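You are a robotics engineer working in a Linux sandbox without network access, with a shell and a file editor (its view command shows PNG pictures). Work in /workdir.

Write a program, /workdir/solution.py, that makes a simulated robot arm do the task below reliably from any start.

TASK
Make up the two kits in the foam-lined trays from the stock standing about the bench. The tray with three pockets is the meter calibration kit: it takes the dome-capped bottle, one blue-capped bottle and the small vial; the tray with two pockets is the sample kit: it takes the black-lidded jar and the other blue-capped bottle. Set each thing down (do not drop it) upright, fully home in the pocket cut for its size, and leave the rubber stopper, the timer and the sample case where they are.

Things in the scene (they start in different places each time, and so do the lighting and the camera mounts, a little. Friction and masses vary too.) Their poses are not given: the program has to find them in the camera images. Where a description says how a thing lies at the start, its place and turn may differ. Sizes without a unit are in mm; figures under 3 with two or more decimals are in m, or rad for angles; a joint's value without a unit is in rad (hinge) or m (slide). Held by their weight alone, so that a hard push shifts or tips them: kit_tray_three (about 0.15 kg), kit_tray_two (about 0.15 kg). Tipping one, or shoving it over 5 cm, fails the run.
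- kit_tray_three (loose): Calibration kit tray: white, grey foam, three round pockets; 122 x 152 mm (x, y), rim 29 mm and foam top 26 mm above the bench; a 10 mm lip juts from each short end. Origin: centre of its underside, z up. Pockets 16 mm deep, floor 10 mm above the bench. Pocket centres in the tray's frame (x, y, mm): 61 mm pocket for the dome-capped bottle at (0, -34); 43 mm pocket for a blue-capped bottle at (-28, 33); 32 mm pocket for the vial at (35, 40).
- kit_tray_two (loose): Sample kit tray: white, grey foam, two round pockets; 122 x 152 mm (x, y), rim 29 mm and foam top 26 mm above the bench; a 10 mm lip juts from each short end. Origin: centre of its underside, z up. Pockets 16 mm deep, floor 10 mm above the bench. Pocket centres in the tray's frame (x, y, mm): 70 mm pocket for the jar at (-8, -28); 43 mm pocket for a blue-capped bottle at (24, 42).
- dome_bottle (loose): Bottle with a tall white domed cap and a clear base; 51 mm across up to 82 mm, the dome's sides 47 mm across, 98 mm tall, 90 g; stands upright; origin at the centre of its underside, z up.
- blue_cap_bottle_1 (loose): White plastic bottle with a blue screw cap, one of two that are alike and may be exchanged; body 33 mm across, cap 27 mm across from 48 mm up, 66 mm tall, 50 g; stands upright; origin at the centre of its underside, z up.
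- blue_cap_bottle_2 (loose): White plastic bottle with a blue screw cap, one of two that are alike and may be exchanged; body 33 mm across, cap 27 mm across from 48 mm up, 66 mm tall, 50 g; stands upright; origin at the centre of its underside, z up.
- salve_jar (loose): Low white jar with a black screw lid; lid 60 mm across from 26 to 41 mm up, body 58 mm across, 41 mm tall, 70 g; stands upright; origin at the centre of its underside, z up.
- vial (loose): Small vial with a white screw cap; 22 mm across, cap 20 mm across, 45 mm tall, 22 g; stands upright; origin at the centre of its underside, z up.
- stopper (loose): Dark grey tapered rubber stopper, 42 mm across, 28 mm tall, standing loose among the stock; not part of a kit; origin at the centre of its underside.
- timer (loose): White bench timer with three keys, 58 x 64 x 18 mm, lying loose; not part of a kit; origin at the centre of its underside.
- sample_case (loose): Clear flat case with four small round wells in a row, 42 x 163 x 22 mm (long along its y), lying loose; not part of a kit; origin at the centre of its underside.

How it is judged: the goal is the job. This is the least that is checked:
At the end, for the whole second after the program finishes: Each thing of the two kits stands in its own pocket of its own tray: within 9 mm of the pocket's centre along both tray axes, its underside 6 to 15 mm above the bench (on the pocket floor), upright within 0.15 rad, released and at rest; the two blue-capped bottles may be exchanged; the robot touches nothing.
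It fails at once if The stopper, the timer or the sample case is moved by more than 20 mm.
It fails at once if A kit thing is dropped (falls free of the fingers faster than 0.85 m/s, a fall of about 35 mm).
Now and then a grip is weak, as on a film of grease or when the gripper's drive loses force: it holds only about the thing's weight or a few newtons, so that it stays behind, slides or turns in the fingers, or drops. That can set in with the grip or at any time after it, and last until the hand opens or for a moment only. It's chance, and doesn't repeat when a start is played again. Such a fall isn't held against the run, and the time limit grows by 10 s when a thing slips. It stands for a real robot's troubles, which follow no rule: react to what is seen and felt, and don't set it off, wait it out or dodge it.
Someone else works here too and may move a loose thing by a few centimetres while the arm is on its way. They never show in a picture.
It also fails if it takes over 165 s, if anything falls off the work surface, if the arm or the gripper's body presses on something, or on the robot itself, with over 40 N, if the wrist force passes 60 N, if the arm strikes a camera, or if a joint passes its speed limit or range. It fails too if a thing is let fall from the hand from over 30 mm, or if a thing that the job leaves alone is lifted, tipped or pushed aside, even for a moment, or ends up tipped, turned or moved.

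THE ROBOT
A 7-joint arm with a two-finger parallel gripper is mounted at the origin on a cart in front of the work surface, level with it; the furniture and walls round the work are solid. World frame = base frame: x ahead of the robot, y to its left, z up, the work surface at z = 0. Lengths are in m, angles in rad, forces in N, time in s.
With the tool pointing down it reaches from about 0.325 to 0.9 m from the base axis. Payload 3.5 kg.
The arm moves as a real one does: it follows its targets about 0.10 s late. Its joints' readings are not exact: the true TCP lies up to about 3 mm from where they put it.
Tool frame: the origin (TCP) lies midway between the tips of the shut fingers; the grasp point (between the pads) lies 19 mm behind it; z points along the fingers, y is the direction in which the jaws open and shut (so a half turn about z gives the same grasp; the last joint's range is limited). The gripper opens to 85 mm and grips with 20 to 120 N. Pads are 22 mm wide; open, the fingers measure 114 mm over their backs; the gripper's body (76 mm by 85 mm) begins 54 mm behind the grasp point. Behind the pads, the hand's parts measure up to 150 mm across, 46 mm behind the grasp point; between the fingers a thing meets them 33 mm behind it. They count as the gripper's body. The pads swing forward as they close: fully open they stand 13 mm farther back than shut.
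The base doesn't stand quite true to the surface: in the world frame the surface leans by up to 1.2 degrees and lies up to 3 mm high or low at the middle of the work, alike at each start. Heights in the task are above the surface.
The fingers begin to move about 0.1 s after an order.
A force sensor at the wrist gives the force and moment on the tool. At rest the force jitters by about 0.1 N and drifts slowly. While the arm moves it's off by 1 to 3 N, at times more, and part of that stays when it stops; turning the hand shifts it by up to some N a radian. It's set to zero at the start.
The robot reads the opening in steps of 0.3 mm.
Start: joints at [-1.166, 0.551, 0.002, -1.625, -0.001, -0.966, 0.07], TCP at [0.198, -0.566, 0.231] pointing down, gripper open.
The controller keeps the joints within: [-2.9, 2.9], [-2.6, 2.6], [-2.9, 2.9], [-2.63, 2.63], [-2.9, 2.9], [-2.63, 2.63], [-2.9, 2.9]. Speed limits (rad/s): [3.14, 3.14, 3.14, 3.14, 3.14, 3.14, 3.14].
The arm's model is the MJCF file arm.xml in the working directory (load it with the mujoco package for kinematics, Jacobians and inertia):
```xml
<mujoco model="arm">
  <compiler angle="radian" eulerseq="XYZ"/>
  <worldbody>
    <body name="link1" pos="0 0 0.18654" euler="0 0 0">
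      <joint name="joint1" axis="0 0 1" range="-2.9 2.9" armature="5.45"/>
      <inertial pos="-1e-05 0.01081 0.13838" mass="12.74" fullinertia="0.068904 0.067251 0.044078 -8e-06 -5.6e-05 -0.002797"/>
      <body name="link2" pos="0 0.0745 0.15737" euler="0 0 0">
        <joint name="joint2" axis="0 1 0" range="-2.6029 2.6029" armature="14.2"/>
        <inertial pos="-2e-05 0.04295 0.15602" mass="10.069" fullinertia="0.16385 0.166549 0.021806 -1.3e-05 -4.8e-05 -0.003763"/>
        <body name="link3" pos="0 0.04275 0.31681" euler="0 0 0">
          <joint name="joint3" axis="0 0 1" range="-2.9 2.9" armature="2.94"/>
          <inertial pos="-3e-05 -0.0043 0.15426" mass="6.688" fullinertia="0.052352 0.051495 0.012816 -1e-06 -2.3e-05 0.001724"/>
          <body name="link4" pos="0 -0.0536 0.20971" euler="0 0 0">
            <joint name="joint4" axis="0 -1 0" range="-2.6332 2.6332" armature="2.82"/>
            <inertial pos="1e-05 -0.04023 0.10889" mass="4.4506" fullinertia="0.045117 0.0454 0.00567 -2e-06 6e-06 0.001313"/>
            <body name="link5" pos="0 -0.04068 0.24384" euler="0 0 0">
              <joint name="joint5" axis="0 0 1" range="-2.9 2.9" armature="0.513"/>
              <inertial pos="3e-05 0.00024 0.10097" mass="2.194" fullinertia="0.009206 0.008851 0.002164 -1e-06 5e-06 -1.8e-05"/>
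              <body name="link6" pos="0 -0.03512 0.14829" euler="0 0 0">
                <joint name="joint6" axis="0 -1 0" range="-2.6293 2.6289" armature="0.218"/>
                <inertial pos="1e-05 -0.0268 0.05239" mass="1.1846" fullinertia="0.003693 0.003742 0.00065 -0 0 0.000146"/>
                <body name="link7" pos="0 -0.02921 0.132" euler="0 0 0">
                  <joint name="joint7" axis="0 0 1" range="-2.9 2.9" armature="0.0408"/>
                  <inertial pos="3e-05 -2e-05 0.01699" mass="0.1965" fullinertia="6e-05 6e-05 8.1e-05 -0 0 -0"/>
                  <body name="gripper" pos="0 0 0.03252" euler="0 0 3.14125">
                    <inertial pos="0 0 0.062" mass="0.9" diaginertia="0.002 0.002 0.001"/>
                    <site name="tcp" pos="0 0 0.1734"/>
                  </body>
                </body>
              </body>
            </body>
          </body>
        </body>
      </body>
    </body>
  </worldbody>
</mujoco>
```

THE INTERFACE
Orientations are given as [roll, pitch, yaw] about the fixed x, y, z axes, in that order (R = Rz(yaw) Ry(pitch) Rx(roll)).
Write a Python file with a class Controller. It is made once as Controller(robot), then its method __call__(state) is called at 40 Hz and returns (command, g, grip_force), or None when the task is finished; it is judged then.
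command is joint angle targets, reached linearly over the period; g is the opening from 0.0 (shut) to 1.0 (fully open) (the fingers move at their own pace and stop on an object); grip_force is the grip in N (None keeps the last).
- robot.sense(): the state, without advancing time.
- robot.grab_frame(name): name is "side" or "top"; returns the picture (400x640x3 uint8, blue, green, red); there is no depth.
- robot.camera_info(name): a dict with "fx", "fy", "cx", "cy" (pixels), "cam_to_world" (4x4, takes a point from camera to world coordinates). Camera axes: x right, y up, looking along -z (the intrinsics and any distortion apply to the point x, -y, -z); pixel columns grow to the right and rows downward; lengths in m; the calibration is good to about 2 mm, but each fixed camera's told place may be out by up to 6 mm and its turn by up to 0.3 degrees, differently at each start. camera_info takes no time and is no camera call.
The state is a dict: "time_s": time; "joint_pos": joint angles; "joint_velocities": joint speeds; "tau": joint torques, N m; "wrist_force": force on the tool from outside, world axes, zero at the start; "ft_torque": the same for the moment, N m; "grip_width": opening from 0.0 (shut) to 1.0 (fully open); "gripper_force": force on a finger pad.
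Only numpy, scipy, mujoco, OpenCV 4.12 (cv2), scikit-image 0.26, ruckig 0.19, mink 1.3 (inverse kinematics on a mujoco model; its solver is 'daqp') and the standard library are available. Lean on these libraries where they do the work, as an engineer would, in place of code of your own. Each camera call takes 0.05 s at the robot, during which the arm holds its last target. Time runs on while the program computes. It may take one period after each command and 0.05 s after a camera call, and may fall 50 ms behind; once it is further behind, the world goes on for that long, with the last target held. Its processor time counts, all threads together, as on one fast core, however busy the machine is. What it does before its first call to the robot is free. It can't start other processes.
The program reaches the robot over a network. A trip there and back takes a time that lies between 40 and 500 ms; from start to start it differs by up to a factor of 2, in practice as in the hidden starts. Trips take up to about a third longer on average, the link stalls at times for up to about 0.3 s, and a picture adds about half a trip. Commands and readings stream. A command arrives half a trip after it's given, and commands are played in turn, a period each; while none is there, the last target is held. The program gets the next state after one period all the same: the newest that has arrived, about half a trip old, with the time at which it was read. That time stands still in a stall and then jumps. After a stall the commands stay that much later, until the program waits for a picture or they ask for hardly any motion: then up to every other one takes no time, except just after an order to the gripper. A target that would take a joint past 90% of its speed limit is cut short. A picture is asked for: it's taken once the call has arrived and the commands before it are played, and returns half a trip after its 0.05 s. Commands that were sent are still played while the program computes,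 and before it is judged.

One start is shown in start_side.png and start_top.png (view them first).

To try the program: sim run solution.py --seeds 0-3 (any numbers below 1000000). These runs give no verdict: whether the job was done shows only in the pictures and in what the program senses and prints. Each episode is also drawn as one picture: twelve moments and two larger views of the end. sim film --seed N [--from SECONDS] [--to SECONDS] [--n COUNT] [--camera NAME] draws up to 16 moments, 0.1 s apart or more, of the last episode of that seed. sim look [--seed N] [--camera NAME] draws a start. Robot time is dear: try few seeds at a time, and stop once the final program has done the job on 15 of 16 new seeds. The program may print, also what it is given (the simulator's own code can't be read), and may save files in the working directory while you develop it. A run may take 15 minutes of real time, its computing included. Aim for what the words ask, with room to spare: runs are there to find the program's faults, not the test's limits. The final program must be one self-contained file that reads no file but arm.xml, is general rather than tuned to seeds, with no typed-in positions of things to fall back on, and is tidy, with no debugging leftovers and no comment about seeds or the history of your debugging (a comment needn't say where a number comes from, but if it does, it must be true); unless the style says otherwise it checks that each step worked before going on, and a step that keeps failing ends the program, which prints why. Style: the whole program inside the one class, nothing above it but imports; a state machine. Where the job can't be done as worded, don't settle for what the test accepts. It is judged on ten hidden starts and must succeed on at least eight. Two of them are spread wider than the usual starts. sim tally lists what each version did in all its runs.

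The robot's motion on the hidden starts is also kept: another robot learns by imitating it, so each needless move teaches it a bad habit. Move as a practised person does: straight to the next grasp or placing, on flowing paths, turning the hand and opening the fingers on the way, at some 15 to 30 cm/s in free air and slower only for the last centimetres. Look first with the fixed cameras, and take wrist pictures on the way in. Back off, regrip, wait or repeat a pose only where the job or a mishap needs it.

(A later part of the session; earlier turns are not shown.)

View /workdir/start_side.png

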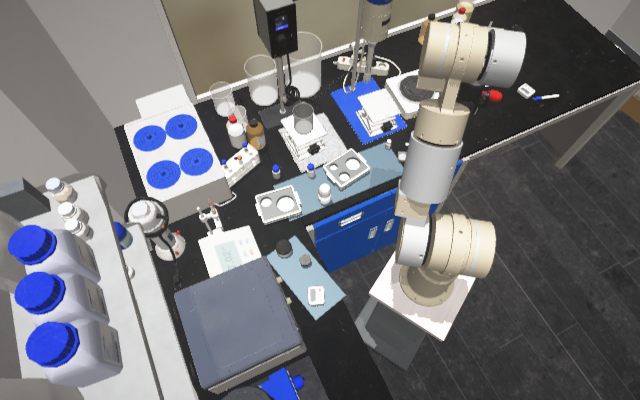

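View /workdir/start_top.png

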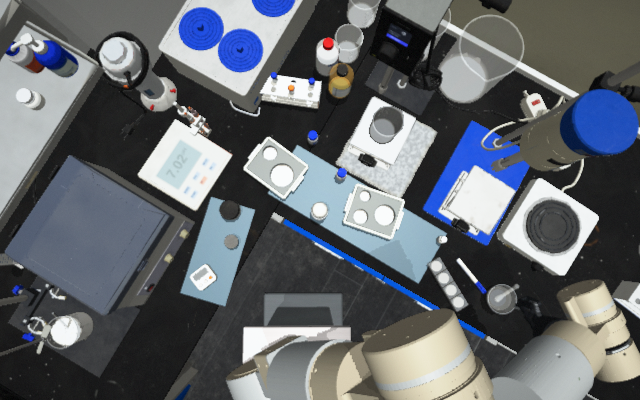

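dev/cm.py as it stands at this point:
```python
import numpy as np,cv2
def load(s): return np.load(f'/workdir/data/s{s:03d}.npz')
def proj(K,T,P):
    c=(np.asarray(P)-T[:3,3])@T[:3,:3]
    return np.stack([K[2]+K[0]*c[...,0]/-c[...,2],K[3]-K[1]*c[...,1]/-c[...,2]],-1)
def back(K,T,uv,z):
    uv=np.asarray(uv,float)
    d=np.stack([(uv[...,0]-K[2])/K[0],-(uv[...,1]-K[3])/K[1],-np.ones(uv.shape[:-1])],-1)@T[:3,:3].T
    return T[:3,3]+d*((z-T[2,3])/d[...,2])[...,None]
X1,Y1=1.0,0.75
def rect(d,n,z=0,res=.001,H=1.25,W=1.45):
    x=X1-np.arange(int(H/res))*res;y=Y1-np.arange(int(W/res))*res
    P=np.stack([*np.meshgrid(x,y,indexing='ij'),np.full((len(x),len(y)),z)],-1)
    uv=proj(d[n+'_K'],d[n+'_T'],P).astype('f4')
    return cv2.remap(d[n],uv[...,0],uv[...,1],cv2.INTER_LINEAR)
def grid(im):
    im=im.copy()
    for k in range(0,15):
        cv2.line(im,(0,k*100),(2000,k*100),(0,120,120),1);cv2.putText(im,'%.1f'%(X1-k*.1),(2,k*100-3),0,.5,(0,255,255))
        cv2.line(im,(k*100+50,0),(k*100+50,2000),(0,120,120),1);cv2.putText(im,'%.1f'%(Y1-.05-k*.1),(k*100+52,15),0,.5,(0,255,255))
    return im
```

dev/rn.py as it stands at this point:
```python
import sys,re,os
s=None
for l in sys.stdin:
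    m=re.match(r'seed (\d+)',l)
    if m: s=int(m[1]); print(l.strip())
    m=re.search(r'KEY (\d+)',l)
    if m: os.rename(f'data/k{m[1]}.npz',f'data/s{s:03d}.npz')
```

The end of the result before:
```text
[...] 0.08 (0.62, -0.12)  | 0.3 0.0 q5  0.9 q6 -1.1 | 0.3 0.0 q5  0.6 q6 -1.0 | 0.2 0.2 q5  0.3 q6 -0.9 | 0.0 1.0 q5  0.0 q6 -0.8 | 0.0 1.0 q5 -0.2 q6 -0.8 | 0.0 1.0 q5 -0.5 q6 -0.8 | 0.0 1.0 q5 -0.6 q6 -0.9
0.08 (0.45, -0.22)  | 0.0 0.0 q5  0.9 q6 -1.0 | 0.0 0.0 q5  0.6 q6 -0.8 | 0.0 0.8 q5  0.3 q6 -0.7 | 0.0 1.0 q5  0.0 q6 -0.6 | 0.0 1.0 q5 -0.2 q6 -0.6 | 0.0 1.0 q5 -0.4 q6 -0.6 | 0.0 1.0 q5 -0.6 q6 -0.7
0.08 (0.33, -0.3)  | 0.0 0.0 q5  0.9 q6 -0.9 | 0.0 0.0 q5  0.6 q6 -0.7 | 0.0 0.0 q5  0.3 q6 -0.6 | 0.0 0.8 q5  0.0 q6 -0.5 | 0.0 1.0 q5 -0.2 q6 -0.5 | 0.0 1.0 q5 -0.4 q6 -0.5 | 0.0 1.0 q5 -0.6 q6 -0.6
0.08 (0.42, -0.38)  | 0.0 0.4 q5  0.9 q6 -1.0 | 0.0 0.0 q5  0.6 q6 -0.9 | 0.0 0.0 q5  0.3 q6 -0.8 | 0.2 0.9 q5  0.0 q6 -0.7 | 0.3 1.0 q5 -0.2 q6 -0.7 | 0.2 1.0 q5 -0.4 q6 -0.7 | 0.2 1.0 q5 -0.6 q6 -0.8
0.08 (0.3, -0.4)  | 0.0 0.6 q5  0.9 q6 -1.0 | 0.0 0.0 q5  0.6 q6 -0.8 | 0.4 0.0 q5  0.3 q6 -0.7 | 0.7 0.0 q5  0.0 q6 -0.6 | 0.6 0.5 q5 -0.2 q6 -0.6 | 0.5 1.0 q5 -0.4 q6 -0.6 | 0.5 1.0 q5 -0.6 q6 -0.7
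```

```bash
cd /workdir; cat > solution.py <<'E'
import itertools
from types import SimpleNamespace

import cv2
import mink
import mujoco
import numpy as np
from scipy.ndimage import uniform_filter1d
from scipy.optimize import least_squares
from scipy.spatial.transform import Rotation
from scipy.stats import siegelslopes


class Controller:
    """Makes up the two kits: a state machine whose states are the `_state_*` generators.

    A state yields once per control period and returns the name of the next state. Things and trays are
    found by matching their outlines in the two fixed cameras, whose mounts are first corrected against the
    robot's own base plate. A hand pose is (x, y, z, yaw) with the tool pointing down; the pose of a thing
    or a tray is (x, y, turn) on the bench.
    """

    PERIOD = 0.025
    CAMERAS = ("top", "side")

    # circles: (radius, height) of the round edges that show, from the top down; grip: the TCP's height above
    # the underside when held; reading: the opening that the gripper reports when it holds the thing there.
    KINDS = {
        "vial": SimpleNamespace(radius=0.011, height=0.045, grip=0.025, reading=0.0178, colour="white",
                                circles=[(0.010, 0.045), (0.011, 0.0)]),
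        "jar": SimpleNamespace(radius=0.030, height=0.041, grip=0.021, reading=0.0545, colour="black",
                               circles=[(0.030, 0.040), (0.030, 0.026), (0.029, 0.0)]),
        "blue": SimpleNamespace(radius=0.0165, height=0.066, grip=0.027, reading=0.029, colour="blue",
                                circles=[(0.0135, 0.066), (0.0135, 0.050), (0.0165, 0.0)]),
        "dome": SimpleNamespace(radius=0.0255, height=0.098, grip=0.056, reading=0.046, colour="white",
                                circles=[(0.0225, 0.086), (0.0255, 0.0)]),
        "stopper": SimpleNamespace(radius=0.021, height=0.028, colour="grey", circles=[(0.021, 0.028)]),
    }
    # Pockets as (kind, x, y, radius) in the tray's frame, largest first.
    TRAYS = {
        "calibration": [("dome", 0.0, -0.034, 0.0305), ("blue", -0.028, 0.033, 0.0215), ("vial", 0.035, 0.040, 0.016)],
        "sample": [("jar", -0.008, -0.028, 0.035), ("blue", 0.024, 0.042, 0.0215)],
    }
    TRAY_HALF, FOAM_HALF = (0.061, 0.086), (0.0555, 0.0705)
    RIM, FOAM, FLOOR = 0.029, 0.026, 0.010

    # The fixed cell: the bench's plane (z at the origin, slope along x, slope along y), its free area, and the
    # fixtures round that area as (height, outline).
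    BENCH_PLANE = (-0.0003, -0.003, -0.016)
    WORK_AREA = [(0.10, 0.30), (0.47, 0.08), (0.17, -0.46), (0.36, -0.54), (0.52, -0.38), (0.67, -0.13),
                 (0.80, -0.15), (0.80, 0.20), (0.67, 0.22), (0.50, 0.32), (0.21, 0.47), (0.10, 0.47)]
    FIXTURES = [
        (0.22, [(0.485, 0.32), (0.225, 0.475), (0.27, 0.55), (0.53, 0.395)]),  # oven
        (0.12, [(0.46, 0.30), (0.25, 0.425), (0.26, 0.45), (0.475, 0.325)]),  # its knobs
        (0.06, [(0.50, 0.305), (0.665, 0.20), (0.77, 0.37), (0.60, 0.47)]),  # pH meter
        (0.18, [(0.68, 0.25), (0.73, 0.22), (0.79, 0.33), (0.74, 0.36)]),  # its electrode holder
        (0.13, [(0.675, -0.135), (0.605, -0.27), (0.74, -0.34), (0.81, -0.21)]),  # lab jack
        (0.07, [(0.645, -0.175), (0.615, -0.23), (0.64, -0.24), (0.67, -0.19)]),  # its knob
        (0.24, [(0.67, -0.19), (0.67, -0.28), (0.77, -0.28), (0.77, -0.19)]),  # its beaker
        (0.13, [(0.495, -0.395), (0.41, -0.53), (0.55, -0.61), (0.63, -0.48)]),  # second lab jack
        (0.08, [(0.83, 0.11), (0.81, -0.06), (0.89, -0.07), (0.91, 0.10)]),  # vial rack
        (0.17, [(0.79, 0.13), (0.92, 0.36), (0.98, 0.30), (0.88, 0.08)]),  # water bath
        (0.12, [(0.18, -0.54), (0.18, -0.65), (0.28, -0.65), (0.28, -0.54)]),  # mortar
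    ]
    # Edges of the base plate as (from, to, tolerance). An edge whose side face shows is trusted less.
    PLATE_EDGES = {
        "top": [((0.1505, -0.14), (0.1505, 0.14), 0.0015), ((0.135, 0.1595), (0.06, 0.1595), 0.0005),
                ((0.10, -0.1595), (0.135, -0.1595), 0.0006)],
        "side": [((0.1495, -0.01), (0.1495, 0.14), 0.0004), ((0.135, 0.162), (-0.135, 0.162), 0.003),
                 ((-0.1495, 0.14), (-0.1495, -0.08), 0.0004)],
    }
    # What hides the bench from the cameras, as cylinders (body, from, to, radius).
    ARM_SHAPE = [
        ("link1", (0, -0.09, 0.157), (0, 0.17, 0.157), 0.092), ("link2", (0, 0.043, 0), (0, 0.043, 0.46), 0.07),
        ("link3", (0, 0.085, 0.21), (0, -0.135, 0.21), 0.078), ("link4", (0, -0.04, 0), (0, -0.04, 0.36), 0.055),
        ("link5", (0, 0.05, 0.148), (0, -0.095, 0.148), 0.047), ("link6", (0, -0.029, 0), (0, -0.029, 0.165), 0.042),
        ("gripper", (0, 0, 0), (0, 0, 0.10), 0.042),
        ("gripper", (0, 0.03, 0.06), (0, 0.052, 0.12), 0.021), ("gripper", (0, -0.03, 0.06), (0, -0.052, 0.12), 0.021),
        ("gripper", (0, 0.048, 0.11), (0, 0.043, 0.165), 0.015), ("gripper", (0, -0.048, 0.11), (0, -0.043, 0.165), 0.015),
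    ]

    ELBOW_LEAN = 0.55  # joint 3: keeps the arm out of the side camera's view of the hand
    SPEED, ACCELERATION, TURN_RATE = 0.28, 0.8, 1.5
    MAX_OPENING, GRIP_FORCE = 0.085, 30.0
    MATCH = 0.40  # least outline score that counts as seen
    MAX_TRIES = 4

    def __init__(self, robot):
        cv2.setNumThreads(1)
        self.model = mujoco.MjModel.from_xml_path("arm.xml")
        self.data = mujoco.MjData(self.model)
        self.arm, self.trial_arm = mink.Configuration(self.model), mink.Configuration(self.model)
        self.tool_task = mink.FrameTask("tcp", "site", position_cost=1.0, orientation_cost=0.5)
        self.elbow_task = mink.PostureTask(self.model, cost=[0, 0, 0.03, 0, 0, 0, 0])
        self.ik_limits = [mink.ConfigurationLimit(self.model)]
        self.arm_hulls = [(self.model.body(body).id, self._cylinder(*shape)) for body, *shape in self.ARM_SHAPE]
        self.area = self._fill(self.WORK_AREA, 0.004)
        self.fixtures = np.vstack([self._discs(self._fill(outline, 0.015), 0.005, height)
                                   for height, outline in self.FIXTURES])

        self.robot = robot
        info = {cam: robot.camera_info(cam) for cam in self.CAMERAS}
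        self.lens = {cam: [info[cam][key] for key in ("fx", "fy", "cx", "cy")] for cam in self.CAMERAS}
        self.told_mount = {cam: np.array(info[cam]["cam_to_world"], float) for cam in self.CAMERAS}
        self.mount = dict(self.told_mount)
        self.views, self.plate = {}, {}

        self.trays, self.things, self.stopper, self.clutter = {}, [], None, np.zeros((0, 4))
        self.thing = self.slot = None
        self.sensed = self.hand = self.tcp = None
        self.opening, self.lean = self.MAX_OPENING, 0.0
        self.failures = {}
        self.state = "survey"
        self.running = self._state_survey()

    def __call__(self, state):
        self.sensed, self.tcp = state, self._hand_pose(state["joint_pos"])
        if self.hand is None:
            self.hand = self.tcp.copy()
            self.arm.update(np.array(state["joint_pos"]))
        while self.state != "done":
            try:
                next(self.running)
                return self.arm.q.copy(), self.opening / self.MAX_OPENING, self.GRIP_FORCE
            except StopIteration as finished:
                self.state = finished.value
                if self.state != "done":
                    self.running = getattr(self, "_state_" + self.state)()
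        return None

    # ------------------------------------------------------------------ states

    def _state_survey(self):
        """Calibrate the cameras and find the trays and the stock."""
        for cam in self.CAMERAS:
            self._take_picture(cam)
        self._calibrate_on_plate()
        missing = self._find_trays() or self._find_stock()
        if missing:
            yield
            return self._retry("survey", f"the {missing} cannot be found", "survey")
        return "choose"

    def _state_choose(self):
        """Pick the next thing and its pocket."""
        yield from ()
        if all(thing.slot for thing in self.things):
            return "inspect"
        self.thing, self.slot = self._next_job()
        return "reach"

    def _state_reach(self):
        """Bring the open fingers round the thing, with one look on the way in, in case it has been moved."""
        thing, kind = self.thing, self.KINDS[self.thing.kind]
        opening = self._reach_opening(kind)
        obstacles = self._obstacles(without=thing)
        goal = self._goal(thing.pose, kind.grip, opening, obstacles)
        path = self._route(goal, opening, self._obstacles(), drop=kind.height - kind.grip + 0.012)
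        stop, cam = self._viewpoint(path, thing)
        yield from self._follow(path[:stop + 1], opening=opening)

        before = thing.pose.copy()
        self._look(cam)
        if thing.missing:
            return self._retry(thing, f"the {thing.kind} is not where it was", "search")
        if np.linalg.norm(thing.pose - before) > 1e-6:
            goal = self._goal(thing.pose, kind.grip, opening, self._obstacles(without=thing))
            path, stop = self._route(goal, opening, self._obstacles(), drop=kind.height - kind.grip + 0.008), 0
        if not (yield from self._follow(path[stop:], landing=0.03, watch=self._bumped)):
            return self._retry(thing, f"the fingers meet something over the {thing.kind}", "search")
        return "grip"

    def _state_grip(self):
        """Close the fingers and check by their opening that they hold the thing squarely."""
        kind = self.KINDS[self.thing.kind]
        self.opening = 0.0
        widths = []
        for _ in range(70):
            yield
            widths.append(self._width())
            closed = widths[-1] < kind.reading + 0.012 and len(widths) > 3 and widths[-4] - widths[-1] < 0.0005
            if closed:
                break
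        if abs(self._width() - kind.reading) > 0.003:
            return self._retry(self.thing, f"the {self.thing.kind} is not gripped squarely", "search")
        self.held_width = self._width()
        return "carry"

    def _state_carry(self):
        """Take the thing to just above its pocket."""
        kind = self.KINDS[self.thing.kind]
        obstacles = self._obstacles(without=self.thing, tray=self.slot[0])
        goal = self._goal(self._pocket(self.slot), self.FLOOR + kind.grip, self._release_opening(kind), obstacles)
        goal[2] += self.FOAM - self.FLOOR + 0.004
        path = self._route(goal, 2 * kind.radius, self._obstacles(without=self.thing), drop=0.012,
                           rise=kind.height - kind.grip, load=kind)
        if not (yield from self._follow(path, landing=0.02, watch=self._lost)):
            return self._retry(self.thing, f"the {self.thing.kind} slips from the fingers", "search")
        return "insert"

    def _state_insert(self):
        """Lower the thing until it is felt to stand; if it stands on the pocket's edge, step off the edge."""
        kind = self.KINDS[self.thing.kind]
        home = self._bench(self.hand) + self.FLOOR + kind.grip
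        for _ in range(self.MAX_TRIES):
            touch = yield from self._touch_down(home)
            if touch is None:
                break
            height, lever = touch
            if height < home + 0.009:
                return "release"
            step = -0.0035 * lever / np.linalg.norm(lever)
            above = np.r_[self.hand[:2], height + 0.002, self.hand[3]]
            yield from self._follow(self._line(self.hand, above, above + np.r_[step, 0, 0]))
        return self._retry(self.thing, f"the {self.thing.kind} does not go home", "search")

    def _state_release(self):
        """Let go of the thing in its pocket."""
        thing = self.thing
        self.opening = self._release_opening(self.KINDS[thing.kind])
        yield from self._wait(0.2)
        thing.pose, thing.slot, thing.checked = self._pocket(self.slot), self.slot, False
        return "choose"

    def _state_search(self):
        """After a mishap: let go, clear the view and find the thing again."""
        kind = self.KINDS[self.thing.kind]
        self.opening = self._reach_opening(kind)
        yield from self._wait(0.4)
        yield from self._follow(self._line(self.hand, np.r_[self.hand[:2], 0.25, self.hand[3]]))
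        yield from self._wait(0.3)
        for cam in self.CAMERAS:
            self._take_picture(cam)
        found = self._search(self.thing.kind, self._free_area(self.thing))
        if found[1] < self.MATCH:
            return self._give_up(f"the {self.thing.kind} is lost")
        self.thing.pose, self.thing.missing = found[0], False
        return "choose"

    def _state_inspect(self):
        """Draw the hand clear and check the kits in the pictures."""
        yield from self._follow(self._line(self.hand, np.r_[self.hand[:2], 0.2, self.hand[3]]))
        yield from self._wait(0.1)
        self._look(*self.CAMERAS)
        return "done"

    def _retry(self, step, why, state):
        """Count a failure of `step` and go on to `state`, unless the step keeps failing."""
        key = step if isinstance(step, str) else id(step)
        self.failures[key] = self.failures.get(key, 0) + 1
        if self.failures[key] > self.MAX_TRIES:
            return self._give_up(why)
        print(f"{self.sensed['time_s']:.1f} s: {why}; trying again")
        return state

    @staticmethod
    def _give_up(why):
        print(f"Stopped: {why}.")
        return "done"

    # ------------------------------------------------------------------ moving and feeling

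    def _hand_pose(self, joints):
        self.data.qpos[:] = joints
        mujoco.mj_kinematics(self.model, self.data)
        axes = self.data.site_xmat[0].reshape(3, 3)
        return np.r_[self.data.site_xpos[0], np.arctan2(axes[1, 0], axes[0, 0])]

    def _solve(self, arm, pose, lean, rounds):
        turn = mink.SO3.from_rpy_radians(np.pi, 0.0, pose[3])
        self.tool_task.set_target(mink.SE3.from_rotation_and_translation(turn, pose[:3]))
        self.elbow_task.set_target(np.eye(7)[2] * lean)
        for _ in range(rounds):
            step = mink.solve_ik(arm, [self.tool_task, self.elbow_task], 1.0, "daqp", 1e-5, limits=self.ik_limits)
            arm.integrate_inplace(step, 1.0)

    def _command(self, pose):
        """Aim the arm at a hand pose. The elbow leans over as the hand travels."""
        self.lean += (self.ELBOW_LEAN - self.lean) * min(1.0, np.linalg.norm(pose[:3] - self.hand[:3]) / 0.15)
        self.hand = np.array(pose)
        self._solve(self.arm, self.hand, self.lean, 2)

    def _wait(self, seconds):
        for _ in range(round(seconds / self.PERIOD)):
            yield

    def _follow(self, path, landing=0.0, opening=None, watch=None):
        """Run along a path, slowly for the last `landing` metres; False if `watch` raised the alarm."""
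        self.rest_force = np.array(self.sensed["wrist_force"])
        start = self.hand.copy()
        for pose in self._timed(path, landing):
            if opening and np.linalg.norm(pose[:2] - start[:2]) > 0.02:
                self.opening = opening
            self._command(pose)
            yield
            if watch and watch():
                return False
        if opening:
            self.opening = opening
        return True

    def _timed(self, path, landing):
        """The poses along a path, one per period, from rest to rest."""
        steps = np.diff(path, axis=0)
        lengths = np.maximum(np.linalg.norm(steps[:, :3], axis=1), abs(steps[:, 3]) * self.SPEED / self.TURN_RATE)
        keep = lengths > 1e-7
        if not keep.any():
            return path[-1:]
        path, steps, lengths = path[np.r_[True, keep]], steps[keep], lengths[keep]
        along = np.r_[0, np.cumsum(lengths)]
        bend = np.linalg.norm(np.diff(steps[:, :3] / lengths[:, None], axis=0), axis=1) / lengths[1:]
        limit = np.r_[0, np.minimum(self.SPEED ** 2, 1.2 * self.ACCELERATION / (bend + 1e-6)), 0]
        if landing:
            limit = np.minimum(limit, np.interp(along[-1] - along, [0, landing, 3 * landing], [0.03, 0.1, self.SPEED]) ** 2)
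        gain = 2 * self.ACCELERATION * along
        speed = np.sqrt(np.maximum(1e-5, np.minimum(gain + np.minimum.accumulate(limit - gain),
                                                    np.minimum.accumulate((limit + gain)[::-1])[::-1] - gain)))
        times = np.r_[0, np.cumsum(2 * lengths / (speed[1:] + speed[:-1]))]
        ticks = np.arange(-self.PERIOD, times[-1] + 3 * self.PERIOD, self.PERIOD)
        poses = np.stack([np.interp(ticks, times, column) for column in path.T], 1)
        return uniform_filter1d(poses, 5, axis=0, mode="nearest")

    def _touch_down(self, expected):
        """Lower the hand until the load touches; gives the TCP's height there and the contact's offset from it.

        Readings come late and the arm is stiff, so the target is never let run far ahead of the last reading.
        """
        history, speed = [], 0.0
        while self.tcp[2] > expected - 0.007 and not self._lost():
            wrench = np.r_[self.sensed["wrist_force"], self.sensed["ft_torque"]]
            history.append(wrench)
            free = np.median(history[-24:], axis=0)
            if wrench[2] - free[2] > 3.0:
                return (yield from self._ease_off(free))
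            lead = np.interp(self.tcp[2] - expected, [0.002, 0.006], [0.002, 0.004])
            wanted = np.clip((self.hand[2] - (self.tcp[2] - lead)) / 0.06, 0.0, 0.02)
            speed = min(wanted, speed + 0.004)
            self._command(self.hand - (0, 0, speed * self.PERIOD, 0))
            yield
        return None

    def _ease_off(self, free):
        """Take the load off a contact, and tell from the moment where under the hand it lies."""
        height = self.tcp[2]
        self._command(np.r_[self.hand[:2], height, self.hand[3]])
        wrench = np.zeros(6)
        for _ in range(4):
            yield
            wrench += np.r_[self.sensed["wrist_force"], self.sensed["ft_torque"]] - free
        fx, fy, fz, mx, my, _ = wrench
        arm = 0.1734 + self.KINDS[self.thing.kind].grip
        return height, np.array([-my - arm * fx, mx - arm * fy]) / max(fz, 1.0)

    def _width(self):
        return self.sensed["grip_width"] * self.MAX_OPENING

    def _bumped(self):
        if self.sensed["wrist_force"][2] - self.rest_force[2] < 8.0:
            return False
        self._command(np.r_[self.hand[:2], self.tcp[2] + 0.003, self.hand[3]])
        return True

    def _lost(self):
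        return self._width() < self.held_width - 0.010

    # ------------------------------------------------------------------ planning

    def _bench(self, points):
        points = np.asarray(points)
        return self.BENCH_PLANE[0] + self.BENCH_PLANE[1] * points[..., 0] + self.BENCH_PLANE[2] * points[..., 1]

    def _pocket(self, slot):
        tray, index = slot
        pose = self.trays[tray]
        return np.r_[pose[:2] + self._turn(np.array(self.TRAYS[tray][index][1:3]), pose[2]), 0.0]

    def _reach_opening(self, kind):
        return min(self.MAX_OPENING, kind.reading + 0.036)

    @staticmethod
    def _release_opening(kind):
        return kind.reading + 0.016

    def _thing_disc(self, thing, slot=None):
        kind, slot = self.KINDS[thing.kind], slot or thing.slot
        pose = self._pocket(slot) if slot else thing.pose
        return self._discs(pose[None], kind.radius, kind.height + (self.FLOOR if slot else 0.0))

    def _obstacles(self, without=None, tray=None, stock=True):
        """Everything that stands about, as upright discs (x, y, radius, top), but for one thing and one tray."""
        half_x, half_y = np.array(self.TRAY_HALF) - 0.008
        cover = np.array(list(itertools.product(np.linspace(-half_x, half_x, 8), np.linspace(-half_y, half_y, 11))))
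        parts = [self.fixtures, self.clutter]
        parts += [self._discs(pose[:2] + self._turn(cover, pose[2]), 0.009, self.RIM)
                  for name, pose in self.trays.items() if name != tray]
        parts += [self._thing_disc(thing) for thing in [*(self.things if stock else ()), self.stopper]
                  if thing and thing is not without]
        return np.vstack(parts)

    def _clearance(self, poses, opening, obstacles, load=None):
        """The gap between the hand (with its load) and the nearest obstacle, for each hand pose."""
        low, high = poses[:, :2].min(0) - 0.13, poses[:, :2].max(0) + 0.13
        obstacles = obstacles[((obstacles[:, :2] > low) & (obstacles[:, :2] < high)).all(1)]
        x, y = np.moveaxis(abs(self._turn(obstacles[None, :, :2] - poses[:, None, :2], -poses[:, 3:4])), -1, 0)
        # Boxes with rounded corners: half length, half width, corner radius, underside above the TCP.
        boxes = [(0.012, opening / 2 + 0.016, 0, 0.0), (0.018, opening / 2 + 0.028, 0, 0.035), (0.02, 0.075, 0, 0.058),
                 (0.0, 0.005, 0.042, 0.070)]
        if load:
            boxes.append((0, 0, load.radius, -load.grip))
        gap = np.full(len(poses), 0.1)
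        for half_x, half_y, corner, underside in boxes:
            beside = np.hypot(np.maximum(x - half_x, 0), np.maximum(y - half_y, 0)) - corner - obstacles[:, 2]
            above = poses[:, 2:3] + underside - obstacles[:, 3]
            gap = np.minimum(gap, np.maximum(beside, above).min(1, initial=0.1))
        return gap

    def _turns_at(self, pose, height):
        """Hand poses at a place, for every yaw that leaves the last joint some range."""
        yaws = np.arctan2(pose[1], pose[0]) + np.linspace(-2.2, 1.6, 39)
        return np.c_[np.tile([pose[0], pose[1], self._bench(pose) + height], (len(yaws), 1)), yaws]

    def _goal(self, pose, height, opening, obstacles):
        """The hand pose at a place: room for the fingers first, then little turning and an open line of sight."""
        poses = self._turns_at(pose, height)
        sight = pose[:2] - self.mount["side"][:2, 3]
        merit = (np.minimum(self._clearance(poses, opening, obstacles), 0.018)
                 - 0.003 * abs(poses[:, 3] - self.hand[3])
                 - 0.004 * np.sin(poses[:, 3] - np.arctan2(sight[1], sight[0])) ** 2)
        return poses[merit.argmax()]

    def _next_job(self):
        """The first (thing, pocket) of the order of work with the least travel that leaves the hand room."""
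        loose = [thing for thing in self.things if not thing.slot]
        taken = [thing.slot for thing in self.things]
        slots = [(tray, i) for tray, pockets in self.TRAYS.items() for i in range(len(pockets)) if (tray, i) not in taken]
        jobs = [(thing, slot) for thing in loose for slot in slots if self.TRAYS[slot[0]][slot[1]][0] == thing.kind]
        fixed = np.vstack([self._obstacles(stock=False)] + [self._thing_disc(t) for t in self.things if t.slot])
        ends, room = [], []
        for thing, slot in jobs:
            kind = self.KINDS[thing.kind]
            ends.append((thing.pose[:2], self._pocket(slot)[:2]))
            pick, put = self._turns_at(thing.pose, kind.grip), self._turns_at(ends[-1][1], self.FLOOR + kind.grip)
            wide, narrow = self._reach_opening(kind), self._release_opening(kind)
            room.append(SimpleNamespace(
                fixed=self._clearance(pick, wide, fixed),
                pick=[self._clearance(pick, wide, self._thing_disc(other)) for other, _ in jobs],
                put=[self._clearance(put, narrow, self._thing_disc(*job)) for job in jobs]))

        def cost(order):
            total, here = 0.0, self.hand[:2]
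            for n, job in enumerate(order):
                pick = np.min([room[job].fixed] + [room[job].pick[later] for later in order[n + 1:]], 0).max()
                put = np.min([room[job].put[earlier] for earlier in order[:n]], 0).max() if n else 1.0
                total += np.linalg.norm(ends[job][0] - here) + np.linalg.norm(ends[job][1] - ends[job][0])
                total += 60 * (max(0.0, 0.012 - pick) + max(0.0, 0.012 - put))
                here = ends[job][1]
            return total

        plans = [plan for plan in itertools.combinations(range(len(jobs)), len(loose))
                 if len({id(jobs[j][0]) for j in plan}) == len({jobs[j][1] for j in plan}) == len(loose)]
        return jobs[min((order for plan in plans for order in itertools.permutations(plan)), key=cost)[0]]

    def _route(self, goal, opening, obstacles, drop, rise=None, load=None):
        """The lowest arch from the hand to `goal` that clears the obstacles, upright at both ends."""
        start = self.hand
        if rise is None:
            under = obstacles[np.linalg.norm(obstacles[:, :2] - start[:2], axis=1) < 0.02]
            rise = max(0.0, under[:, 3].max(initial=0.0) + 0.008 - start[2])
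        top_start, top_goal = start + (0, 0, rise, 0), goal + (0, 0, drop, 0)
        share = (1 - np.cos(np.linspace(0, np.pi, 61))) / 2
        track = self._track(start[:2], goal[:2], share, load)
        length = np.linalg.norm(goal[:2] - start[:2])
        yaw = start[3] + (goal[3] - start[3]) * share ** 2 * (3 - 2 * share)
        best = (-1.0, None)
        for extra, corner in itertools.product((0.02, 0.04, 0.06, 0.09, 0.13, 0.2), (0.16, 0.06)):
            apex = max(top_start[2] + (extra if rise else extra - 0.02), top_goal[2] + extra)
            first, last = (min(corner / max(length, 1e-3), 0.5) if rise else 0.0), min(corner / max(length, 1e-3), 0.5)
            if not rise and apex > top_start[2]:
                first = last
            if not first:
                last = min(1.0, 2.5 * corner / max(length, 1e-3))
            z = (apex - (apex - top_start[2]) * (1 - np.sqrt(np.minimum(share / max(first, 1e-9), 1))) ** 2
                 - (apex - top_goal[2]) * (1 - np.sqrt(np.minimum((1 - share) / last, 1))) ** 2)
            arch = np.c_[track, z, yaw]
            gaps = self._clearance(arch[::2], opening, obstacles, load)
            away = np.minimum(share, 1 - share)[::2] * length
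            margin = (gaps - np.minimum(0.022, min(gaps[0], gaps[-1], 0.01) + 0.3 * away - 0.001)).min()
            if margin > best[0] + 0.001:
                best = (margin, arch)
            if margin >= 0:
                break
        return self._line(start, *best[1], goal)

    def _track(self, start, end, share, load):
        """The line between two places, bowed away from the base as far as reach needs, and with a load as far
        as it takes to stay over the bench."""
        middle = (start + end) / 2
        outline = np.float32(self.WORK_AREA)
        for bow in np.arange(0.0, 0.2, 0.01):
            track = start + np.outer(share, end - start) + np.outer(4 * share * (1 - share), bow * middle / np.linalg.norm(middle))
            reach = np.linalg.norm(track, axis=1)
            inside = [cv2.pointPolygonTest(outline, tuple(point), True) for point in track[::6]]
            over_bench = not load or bow > 0.1 or min(inside) > min(inside[0], inside[-1], 0.01) - 0.005
            if reach.min() > min(0.37, reach[0], reach[-1]) - 0.002 and over_bench:
                break
        return track

    @staticmethod
    def _line(*poses):
        """A path through hand poses, in even steps of about 2 mm."""
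        poses = np.array(poses)
        along = np.r_[0, np.cumsum(np.linalg.norm(np.diff(poses, axis=0) * (1, 1, 1, 0.05), axis=1) + 1e-9)]
        marks = np.linspace(0, along[-1], int(along[-1] / 0.002) + 5)
        return np.stack([np.interp(marks, along, column) for column in poses.T], 1)

    def _viewpoint(self, path, thing):
        """The last point of a path from which a camera still sees the thing well, and that camera."""
        kind = self.KINDS[thing.kind]
        ring = self._ring(kind.radius + 0.008, 0.0)[0]
        points = self._place(thing.pose[None], np.vstack([ring, ring + (0, 0, kind.height)]))
        above = np.flatnonzero(path[:, 2] > self._bench(thing.pose) + kind.height + 0.035)
        last = above[-1] if len(above) else 0
        self.trial_arm.update(self.arm.q)
        options = []
        for n, stop in enumerate(range(last, max(-1, last - 70), -10)):
            self._solve(self.trial_arm, path[stop], self.ELBOW_LEAN, 3 if n else 10)
            for cam in self.CAMERAS:
                seen = self._sample(self._open_view(cam, self.trial_arm.q), self._project(cam, points)).mean()
                options.append((min(seen, 0.9) - 0.05 * n, stop, cam))
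            if max(options)[0] >= 0.85 - 0.05 * n:
                break
        return max(options)[1:]

    # ------------------------------------------------------------------ geometry

    @staticmethod
    def _turn(xy, angle):
        cos, sin = np.cos(angle), np.sin(angle)
        return np.stack([cos * xy[..., 0] - sin * xy[..., 1], sin * xy[..., 0] + cos * xy[..., 1]], -1)

    @staticmethod
    def _fill(outline, step):
        """Poses on a grid that covers a polygon."""
        corner = np.min(outline, 0)
        cells = np.int32(np.round((outline - corner) / step))
        rows, columns = np.nonzero(cv2.fillPoly(np.zeros(cells.max(0)[::-1] + 1, np.uint8), [cells], 1))
        return np.c_[corner + step * np.c_[columns, rows], np.zeros(len(rows))]

    def _discs(self, places, radius, height):
        return np.c_[places[:, :2], np.full(len(places), radius), self._bench(places) + height]

    @staticmethod
    def _ring(radius, height, count=16):
        """Points and tangents round a level circle."""
        angles = np.linspace(0, 2 * np.pi, count, endpoint=False)
        cos, sin = np.cos(angles), np.sin(angles)
        return np.c_[radius * cos, radius * sin, np.full(count, height)], np.c_[-sin, cos, np.zeros(count)]

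    def _cylinder(self, start, end, radius):
        axis = np.subtract(end, start)
        ring = Rotation.align_vectors([axis], [(0, 0, 1)])[0].apply(self._ring(radius, 0.0, 12)[0])
        return np.vstack([ring + start, ring + end])

    @staticmethod
    def _grid(pose, span, step, turn=0.0, turn_step=1.0):
        shifts, turns = np.arange(-span, span + 1e-9, step), np.arange(-turn, turn + 1e-9, turn_step)
        return pose + np.stack(np.meshgrid(shifts, shifts, turns), -1).reshape(-1, 3)

    def _place(self, poses, points):
        """World coordinates, per pose, of points given in a thing's frame."""
        xy = poses[:, None, :2] + self._turn(points[None, :, :2], poses[:, 2:3])
        return np.dstack([xy, points[:, 2] + self._bench(xy)])

    def _project(self, cam, points):
        fx, fy, cx, cy = self.lens[cam]
        local = (points - self.mount[cam][:3, 3]) @ self.mount[cam][:3, :3]
        return np.stack([cx - fx * local[..., 0] / local[..., 2], cy + fy * local[..., 1] / local[..., 2]], -1)

    def _unproject(self, cam, pixels, height):
        """Where the rays through pixels pass `height` above the bench."""
        fx, fy, cx, cy = self.lens[cam]
        rays = np.c_[(pixels[:, 0] - cx) / fx, (cy - pixels[:, 1]) / fy, -np.ones(len(pixels))] @ self.mount[cam][:3, :3].T
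        eye = self.mount[cam][:3, 3]
        depth = (self._bench(eye) + height - eye[2]) / (rays[:, 2] - rays[:, :2] @ self.BENCH_PLANE[1:])
        return eye[:2] + rays[:, :2] * depth[:, None]

    # ------------------------------------------------------------------ pictures and outlines

    @staticmethod
    def _sample(image, pixels):
        return cv2.remap(image, pixels.astype(np.float32), None, cv2.INTER_LINEAR)

    def _open_view(self, cam, joints):
        """An image that is 0 where the arm is in the way and 1 elsewhere."""
        self.data.qpos[:] = joints
        mujoco.mj_kinematics(self.model, self.data)
        view = np.ones((400, 640), np.uint8)
        for body, points in self.arm_hulls:
            world = self.data.xpos[body] + points @ self.data.xmat[body].reshape(3, 3).T
            cv2.fillConvexPoly(view, cv2.convexHull(np.int32(self._project(cam, world).round())), 0)
        return view

    def _take_picture(self, cam):
        """Keep a picture's colours and its edges, the latter evened out against shadow and contrast."""
        colour = self.robot.grab_frame(cam).astype(np.float32)
        tone = cv2.GaussianBlur(cv2.sqrt(colour + 10), (0, 0), 0.5)
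        dx, dy = cv2.Scharr(tone, -1, 1, 0, scale=1 / 32), cv2.Scharr(tone, -1, 0, 1, scale=1 / 32)
        xx, yy, xy = (cv2.transform(product, np.full((1, 3), 1 / 3)) for product in (dx * dx, dy * dy, dx * dy))
        self.views[cam] = SimpleNamespace(colour=colour, edges=cv2.merge([xx - yy, 2 * xy, xx + yy]),
                                          slope=cv2.merge([dx[..., 2], dy[..., 2]]), open=self._open_view(cam, self.arm.q))

    def _outline(self, name, cam, pose, seated=False):
        """Points and tangents, in its own frame, of the edges that a camera sees of a tray or an upright thing."""
        eye = self.mount[cam][:3, 3]
        away = self._turn((pose[:2] - eye[:2]) / eye[2], -pose[2])  # apparent shift per metre of height
        slant = np.linalg.norm(away)
        pieces = []

        def arc(radius, height, side=0, centre=(0, 0, 0)):
            points, tangents = self._ring(radius, height, max(16, int(radius * 1200)))
            keep = side * (points[:, :2] @ away) >= 0
            pieces.append((points[keep] + centre, tangents[keep]))

        def line(start, end, count):
            along = np.subtract(end, start)
            pieces.append((np.linspace(start, end, count), np.tile(along / np.linalg.norm(along), (count, 1))))

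        if name in self.TRAYS:  # every edge runs with the white side on its left
            for _, x, y, radius in self.TRAYS[name]:
                arc(radius, self.FOAM, -1, (x, y, 0))
                arc(radius, self.FLOOR, 1, (x, y, 0))
            x, y = self.FOAM_HALF
            for side in (-1, 1):
                z_long, z_short = np.where(side * away < 0, self.RIM, self.FOAM)
                line((side * x, side * 0.062, z_long), (side * x, -side * 0.062, z_long), 20)
                line((-side * 0.047, side * y, z_short), (side * 0.047, side * y, z_short), 16)
        else:
            (radius, top), *lower = self.KINDS[name].circles
            arc(radius, top, 0 if name in ("vial", "stopper") or slant < 0.1 else 1)
            above = top
            for radius, height in lower:
                if (height and slant >= 0.1) or (not seated and slant * (above - height) > 0.005):
                    arc(radius, height, -1)
                above = height
            if lower and slant * top > 0.012 and not seated:
                x, y = radius * self._turn(away / slant, np.pi / 2)
                for side in (-1, 1):
                    line((side * x, side * y, 0.1 * top), (side * x, side * y, 0.6 * top), int(slant * top / 0.005))
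        points, tangents = (np.vstack(part) for part in zip(*pieces))
        return points + (0, 0, self.FLOOR if seated else 0.0), tangents

    def _edge_fit(self, cam, poses, outline, signed=False, evenness=1.0):
        """Per pose and outline point: how well the picture's edge agrees with it, and whether it is in view."""
        view, (points, tangents) = self.views[cam], outline
        pixels = self._project(cam, self._place(poses, points))
        along = self._project(cam, self._place(poses, points + 0.001 * tangents)) - pixels
        x, y = np.moveaxis(along / (np.linalg.norm(along, axis=-1, keepdims=True) + 1e-9), -1, 0)
        if signed:
            dx, dy = np.moveaxis(self._sample(view.slope, pixels), -1, 0)
            fit = (y * dx - x * dy) / np.sqrt(dx * dx + dy * dy + 0.16)
        else:
            cos, sin, power = np.moveaxis(self._sample(view.edges, pixels), -1, 0)
            fit = ((y * y - x * x) * cos - 2 * x * y * sin) / (power + 0.0225) ** evenness
        return fit, self._sample(view.open, pixels)

    def _colour_fit(self, cam, name, poses, seated=False):
        """How much of a thing's top, of what is in view, has the right colour."""
        radius, height = self.KINDS[name].circles[0]
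        pixels = self._project(cam, self._place(poses, self._ring(radius / 2, height + seated * self.FLOOR, 5)[0]))
        blue, green, red = np.moveaxis(self._sample(self.views[cam].colour, pixels), -1, 0)
        tint = (blue - red) / (blue + 10)
        neutral = np.interp(abs(tint), [0.15, 0.25], [1, 0])
        colour = self.KINDS[name].colour
        if colour == "blue":
            fit = np.interp(tint, [0.4, 0.55], [0, 1]) * np.interp(blue, [50, 90], [0, 1])
        elif colour == "black":
            fit = np.interp(blue, [85, 115], [1, 0])
        elif colour == "white":
            fit = neutral * np.interp(green, [70, 130], [0, 1])
        else:
            fit = neutral * np.interp(green, [30, 50, 180, 220], [0, 1, 1, 0])
        seen = self._sample(self.views[cam].open, pixels)
        return ((fit * seen).sum(1) + 0.01) / (seen.sum(1) + 0.01)

    def _score(self, name, poses, cams, seated=False, evenness=1.0):
        """How well a tray or thing at each pose explains the pictures: near 1 if well, near 0 if not."""
        total = weight = 0.0
        for cam in cams:
            outline = self._outline(name, cam, poses.mean(0), seated)
            fit, seen = self._edge_fit(cam, poses, outline, name in self.TRAYS, evenness)
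            total, weight = total + (fit * seen).mean(1), weight + seen.mean(1)
            if name in self.KINDS:
                total -= 0.5 * seen.mean(1) * (1 - self._colour_fit(cam, name, poses, seated))
        return total / np.maximum(weight, 0.5)

    def _in_view(self, name, pose, cams, seated=False):
        return max(self._edge_fit(cam, pose[None], self._outline(name, cam, pose, seated))[1].mean() for cam in cams)

    def _refine(self, name, pose, cams, seated=False):
        """The best pose close by, and its score."""
        turn = 0.02 if name in self.TRAYS else 0.0
        for span, step, share, evenness in ((0.004, 0.002, 1.0, 1.0), (0.0016, 0.0008, 0.5, 0.6), (0.0006, 0.0003, 0.2, 0.6)):
            poses = self._grid(pose, span, step, 2 * turn * share, 0.02 * share)
            pose = poses[self._score(name, poses, cams, seated, evenness).argmax()]
        return pose, self._score(name, pose[None], cams, seated)[0]

    @staticmethod
    def _peaks(poses, scores, count, apart):
        for _ in range(count):
            peak = poses[scores.argmax()]
            scores = np.where(np.linalg.norm(poses[:, :2] - peak[:2], axis=1) < apart, -9.0, scores)
            yield peak

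    # ------------------------------------------------------------------ calibrating and finding

    def _plate_edge(self, cam, start, end):
        """The pixels at the two ends of an edge of the base plate, or None if it does not show clearly."""
        start, end = np.array(start), np.array(end)
        length = np.linalg.norm(end - start)
        outward = self._turn((end - start) / length, -np.pi / 2)
        along, across = np.linspace(0, 1, int(length / 0.003)), np.arange(-0.026, 0.026, 0.0005)
        xy = (start + np.outer(along, end - start))[:, None] + np.outer(across, outward)
        strips = self._sample(self.views[cam].colour, self._project(cam, np.dstack([xy, self._bench(xy)]))).mean(2)
        first = (1 / (strips[:, 14:-6] + 20) - 1 / (strips[:, 6:-14] + 20)).argmax(1)
        step = np.take_along_axis(strips, first[:, None] + np.arange(21), 1)
        high, low = step[:, :2].mean(1), step[:, -2:].mean(1)
        edge = across[first] + 0.0005 * ((step.sum(1) - 21 * low) / np.maximum(high - low, 1) - 0.5)
        good = (high - low > 25) & (step.max(1) < high + 10)
        if good.sum() >= 5:
            slope, offset = siegelslopes(edge[good], along[good])
            good &= abs(edge - offset - slope * along) < 0.0012
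        if good.sum() < 5:
            return None
        ends = along[good][[0, -1]]
        xy = start + np.outer(ends, end - start) + np.outer(np.polyval(np.polyfit(along[good], edge[good], 1), ends), outward)
        return self._project(cam, np.c_[xy, self._bench(xy)]), start, outward

    def _calibrate_on_plate(self):
        self.mount = dict(self.told_mount)
        self.plate = {cam: [(*edge, tolerance) for start, end, tolerance in self.PLATE_EDGES[cam]
                            if (edge := self._plate_edge(cam, start, end))] for cam in self.CAMERAS}
        self._adjust_mounts()

    def _adjust_mounts(self, shared=None):
        """Correct both mounts so that the plate is where it belongs and the `shared` pixels' rays meet on the foam."""
        def residuals(errors):
            parts = [errors]
            for cam, error in zip(self.CAMERAS, errors.reshape(2, 6)):
                mount = self.told_mount[cam].copy()
                mount[:3, 3] += 0.003 * error[:3]
                mount[:3, :3] = Rotation.from_rotvec(0.002 * error[3:]).as_matrix() @ mount[:3, :3]
                self.mount[cam] = mount
                for pixels, start, outward, tolerance in self.plate[cam]:
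                    off = (self._unproject(cam, pixels, 0.0) - start) @ outward
                    parts.append([off.mean() / tolerance, (off[1] - off[0]) / (tolerance + 0.0002)])
            if shared:
                top, side = (self._unproject(cam, shared[cam], self.FOAM) for cam in self.CAMERAS)
                parts.append((top - side).ravel() / 0.0006)
            return np.concatenate(parts)

        residuals(least_squares(residuals, np.zeros(12), loss="soft_l1", f_scale=2.0, xtol=1e-3, ftol=1e-4).x)

    def _find_trays(self):
        """Find each tray from its largest pocket, and tie the two cameras together on them. Names a missing one."""
        shared = {cam: [] for cam in self.CAMERAS}
        pixels = self._project("top", self._place(self.area, np.zeros((1, 3))))
        bright = self.area[self._sample(self.views["top"].colour, pixels)[:, 0, 2] > 70]
        turns = np.arange(-np.pi, np.pi, 0.05)
        for name, ((_, x, y, radius), *_) in self.TRAYS.items():
            roundness = self._edge_fit("top", bright, self._ring(radius, 0.02), signed=True)[0].mean(1)
            poses = np.vstack([np.c_[peak[:2] - self._turn(np.array([x, y]), turns), turns]
                               for peak in self._peaks(bright, roundness, 5, 0.03)])
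            from_above = self._outline(name, "top", np.r_[self.mount["top"][:2, 3] + 1e-3, 0.0])
            fits = self._edge_fit("top", poses, from_above, signed=True)[0].mean(1)
            pose, score = max((self._refine(name, self._refine(name, peak, ["top"])[0], ["top"])
                               for peak in self._peaks(poses, fits, 2, 0.03)), key=lambda found: found[1])
            if score < self.MATCH:
                return name + " tray"
            self.trays[name] = pose
            poses = self._grid(pose, 0.014, 0.002)
            from_side = self._refine(name, poses[self._score(name, poses, ["side"]).argmax()], ["side"])[0]
            for cam, seen in zip(self.CAMERAS, (pose, from_side)):
                shared[cam].append(self._project(cam, np.r_[seen[:2], self._bench(seen) + self.FOAM]))
        self._adjust_mounts({cam: np.array(pixels) for cam, pixels in shared.items()})
        for name, pose in self.trays.items():
            self.trays[name] = self._refine(name, pose, self.CAMERAS)[0]
        return None

    def _free_area(self, thing=None):
        """The places of the work area that no tray and no other known thing takes up."""
        free = np.ones(len(self.area), bool)
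        for pose in self.trays.values():
            free &= (abs(self._turn(self.area[:, :2] - pose[:2], -pose[2])) > np.add(self.TRAY_HALF, (0.005, -0.005))).any(1)
        for other in [*self.things, self.stopper]:
            if other and other is not thing:
                free &= np.linalg.norm(self.area[:, :2] - other.pose[:2], axis=1) > self.KINDS[other.kind].radius + 0.008
        return self.area[free]

    def _search(self, name, places, cams=CAMERAS):
        """The best pose among `places` for an upright thing, and its score."""
        places = places[np.min([self._colour_fit(cam, name, places) for cam in cams], 0) > 0.3]
        if not len(places):
            return None, 0.0
        ring = self._ring(*self.KINDS[name].circles[0])
        roundness = sum(np.multiply(*self._edge_fit(cam, places, ring)).mean(1) for cam in cams)
        rough = []
        for peak in self._peaks(places, roundness, 8, 0.012):
            poses = self._grid(peak, 0.004, 0.002)
            scores = self._score(name, poses, cams)
            rough.append((scores.max(), poses[scores.argmax()]))
        return self._refine(name, max(rough, key=lambda found: found[0])[1], cams)

    def _find_stock(self):
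        """Find the kit things, the stopper and whatever else lies about. Names a missing thing."""
        self.things, self.stopper = [], None
        for name in ("blue", "blue", "dome", "jar", "stopper", "vial"):
            pose, score = self._search(name, self._free_area())
            thing = SimpleNamespace(kind=name, pose=pose, slot=None, checked=False, missing=False)
            if name == "stopper":
                self.stopper = thing if score >= self.MATCH else None
            elif score < 0.75 * self.MATCH:
                return name
            else:
                self.things.append(thing)
        self._find_clutter()
        return None

    def _find_clutter(self):
        """Mark the white and clear things that are no part of a kit (the timer, the sample case) as low obstacles."""
        places = self._free_area()[::3]
        pixels = self._project("top", self._place(places, np.array([[0, 0, 0.02]])))
        blue, _, red = self._sample(self.views["top"].colour, pixels)[:, 0].T
        pale = (red > 90) & (red > 0.88 * blue)
        for thing in self.things:
            kind = self.KINDS[thing.kind]
            for height in np.linspace(0, kind.height, 4):
                axis = self._project("top", self._place(thing.pose[None], np.array([[0, 0, height]])))[0]
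                pale &= np.linalg.norm(places[:, :2] - self._unproject("top", axis, 0.02), axis=1) > kind.radius + 0.008
        self.clutter = self._discs(places[pale], 0.004, 0.022)

    def _look(self, *cams):
        """Take pictures and follow up whatever has been moved since it was last seen."""
        for cam in cams:
            self._take_picture(cam)
        for thing in self.things:
            if thing.slot or self._in_view(thing.kind, thing.pose, cams) < 0.4:
                continue
            poses = self._grid(thing.pose, 0.002, 0.001)
            score = self._score(thing.kind, poses, cams).max()
            if score > 0.6:
                continue
            places = self._free_area(thing)
            places = places[np.linalg.norm(places[:, :2] - thing.pose[:2], axis=1) < 0.07]
            pose, best = self._search(thing.kind, places, cams)
            thing.missing = max(score, best) < 0.75 * self.MATCH
            if best > max(self.MATCH, score + 0.1) and np.linalg.norm(pose - thing.pose) > 0.004:
                thing.pose = pose
E
cat > dev/wrap.py <<'E'

import pickle, time, traceback
Base=Controller
class Controller(Base):
    def __init__(s,robot):
        s.L=[];s.P=[];s.E=[]
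        class R:
            def camera_info(_,n): return robot.camera_info(n)
            def sense(_): return robot.sense()
            def grab_frame(_,n):
                im=robot.grab_frame(n); s.P.append(dict(cam=n,im=im,q=s.arm.q.copy(),t=s.sensed['time_s'],state=s.state,opening=s.opening,
                   things=pickle.loads(pickle.dumps(s.things)),trays=dict(s.trays),cur=s.thing and [t is s.thing for t in s.things].index(True))); return im
        Base.__init__(s,R())
    def _touch_down(s,e,*a,**k):
        r=yield from Base._touch_down(s,e,*a,**k)
        s.E.append(('touch',s.sensed['time_s'],s.thing.kind,s.thing.pose.copy(),s.hand.copy(),e,r))
        return r
    def __call__(s,st):
        t=time.process_time()
        try: r=Base.__call__(s,st)
        except Exception: print(traceback.format_exc()); r=None
        s.L.append(dict(st,state=s.state,kind=s.thing and s.thing.kind,cmd=s.hand.copy(),tcp=s.tcp,qc=s.arm.q.copy(),op=s.opening,cpu=time.process_time()-t))
        if r is None:
            k=int(abs(s.told_mount['top'][0,3])*1e9)%1000000; print('KEY',k)
            pickle.dump(dict(L=s.L,P=s.P,E=s.E,lens=s.lens,told=s.told_mount,mount=s.mount,things=s.things,trays=s.trays),open('data/r%d.pk'%k,'wb'))
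        elif len(s.L)%400==0:
            k=int(abs(s.told_mount['top'][0,3])*1e9)%1000000
            pickle.dump(dict(L=s.L,P=s.P,E=s.E,lens=s.lens,told=s.told_mount,mount=s.mount,things=s.things,trays=s.trays),open('data/r%d.pk'%k,'wb'))
            if len(s.L)==400: print('KEY',k)
        return r
E
cat > dev/go.sh <<'E'
cd /workdir; cat solution.py dev/wrap.py > dev/logged.py
sim run dev/logged.py --seeds $1 | python -c "
import sys,re,os
for l in sys.stdin:
    m=re.match(r'seed (\d+)',l)
    if m: s=int(m[1])
    m=re.search(r'KEY (\d+)',l)
    if m:
        if os.path.exists(f'data/r{m[1]}.pk'): os.rename(f'data/r{m[1]}.pk',f'data/run{s}.pk')
    elif 'printed:' not in l: print(l.rstrip().replace('peaks (forces smoothed over 0.04 s; joint_speed as a share of its limit):',''))
"
E
cat > dev/off.py <<'E'
# offline: survey on saved frames, then a purely kinematic dry run
import sys,time;sys.path.insert(0,'/workdir')
from cm import *; from solution import Controller
np.set_printoptions(precision=1,suppress=True,linewidth=200)
Q0=np.array([-1.1664,.5603,.0032,-1.6246,0,-.9655,.0703])
class R:
    def __init__(s,d): s.d=d
    def camera_info(s,n): return dict(zip(('fx','fy','cx','cy'),s.d[n+'_K']),cam_to_world=s.d[n+'_T'])
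    def grab_frame(s,n): return s.d[n]
def survey(d):
    c=Controller(R(d));c.arm.update(Q0);c.hand=c._hand_pose(Q0);c.sensed=dict(time_s=0)
    t=time.time()
    try: next(c.running);print('FAIL')
    except StopIteration: pass
    c.cpu=time.time()-t
    return c
if __name__=='__main__':
  D={}
  for s in range(24):
    c=survey(load(s));o=''
    for k,q in list(c.trays.items())+[(t.kind,t.pose) for t in c.things]:
        o+=' %s %.2f'%(k[:4],c._score(k,q[None],c.CAMERAS)[0]);D.setdefault(k,[]).append((c._refine(k,q,['top'])[0]-c._refine(k,q,['side'])[0])*1e3)
    t=time.time();j=c._next_job();print(s,o,c.stopper is not None,len(c.clutter),'cpu %.2f %.2f'%(c.cpu,time.time()-t),j[0].kind)
  for k,v in D.items(): print(k,np.mean(v,0),np.std(v,0),np.abs(v).max(0))
E
OMP_NUM_THREADS=1 python dev/off.py
```

```text
0  cali 0.94 samp 0.95 blue 0.74 blue 0.63 dome 0.87 jar 0.68 vial 0.74 True 655 cpu 1.06 0.05 blue
1  cali 0.93 samp 0.94 blue 0.89 blue 0.67 dome 0.78 jar 0.86 vial 0.72 True 636 cpu 0.90 0.04 vial
2  cali 0.91 samp 0.94 blue 0.78 blue 0.67 dome 0.90 jar 0.76 vial 0.72 True 625 cpu 1.01 0.05 blue
3  cali 0.86 samp 0.87 blue 0.72 blue 0.68 dome 0.65 jar 0.61 vial 0.71 True 617 cpu 0.94 0.04 blue
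4  cali 0.91 samp 0.92 blue 0.80 blue 0.73 dome 0.74 jar 0.80 vial 0.81 True 625 cpu 1.01 0.05 blue
5  cali 0.83 samp 0.88 blue 0.75 blue 0.61 dome 0.76 jar 0.70 vial 0.56 True 610 cpu 1.01 0.06 vial
6  cali 0.87 samp 0.89 blue 0.80 blue 0.74 dome 0.65 jar 0.63 vial 0.72 True 614 cpu 1.19 0.04 vial
7  cali 0.94 samp 0.94 blue 0.78 blue 0.79 dome 0.64 jar 0.65 vial 0.71 True 588 cpu 0.92 0.06 vial
FAIL
Traceback (most recent call last):
  File "/workdir/dev/off.py", line 23, in <module>
    t=time.time();j=c._next_job();print(s,o,c.stopper is not None,len(c.clutter),'cpu %.2f %.2f'%(c.cpu,time.time()-t),j[0].kind)
                    ~~~~~~~~~~~^^
  File "/workdir/solution.py", line 461, in _next_job
    return jobs[min((order for plan in plans for order in itertools.permutations(plan)), key=cost)[0]]
                ~~~~~~~~~~~~~~~~~~~~~~~~~~~~~~~~~~~~~~~~~~~~~~~~~~~~~~~~~~~~~~~~~~~~~~~~~~~~~~~~~~^^^
IndexError: tuple index out of range
```

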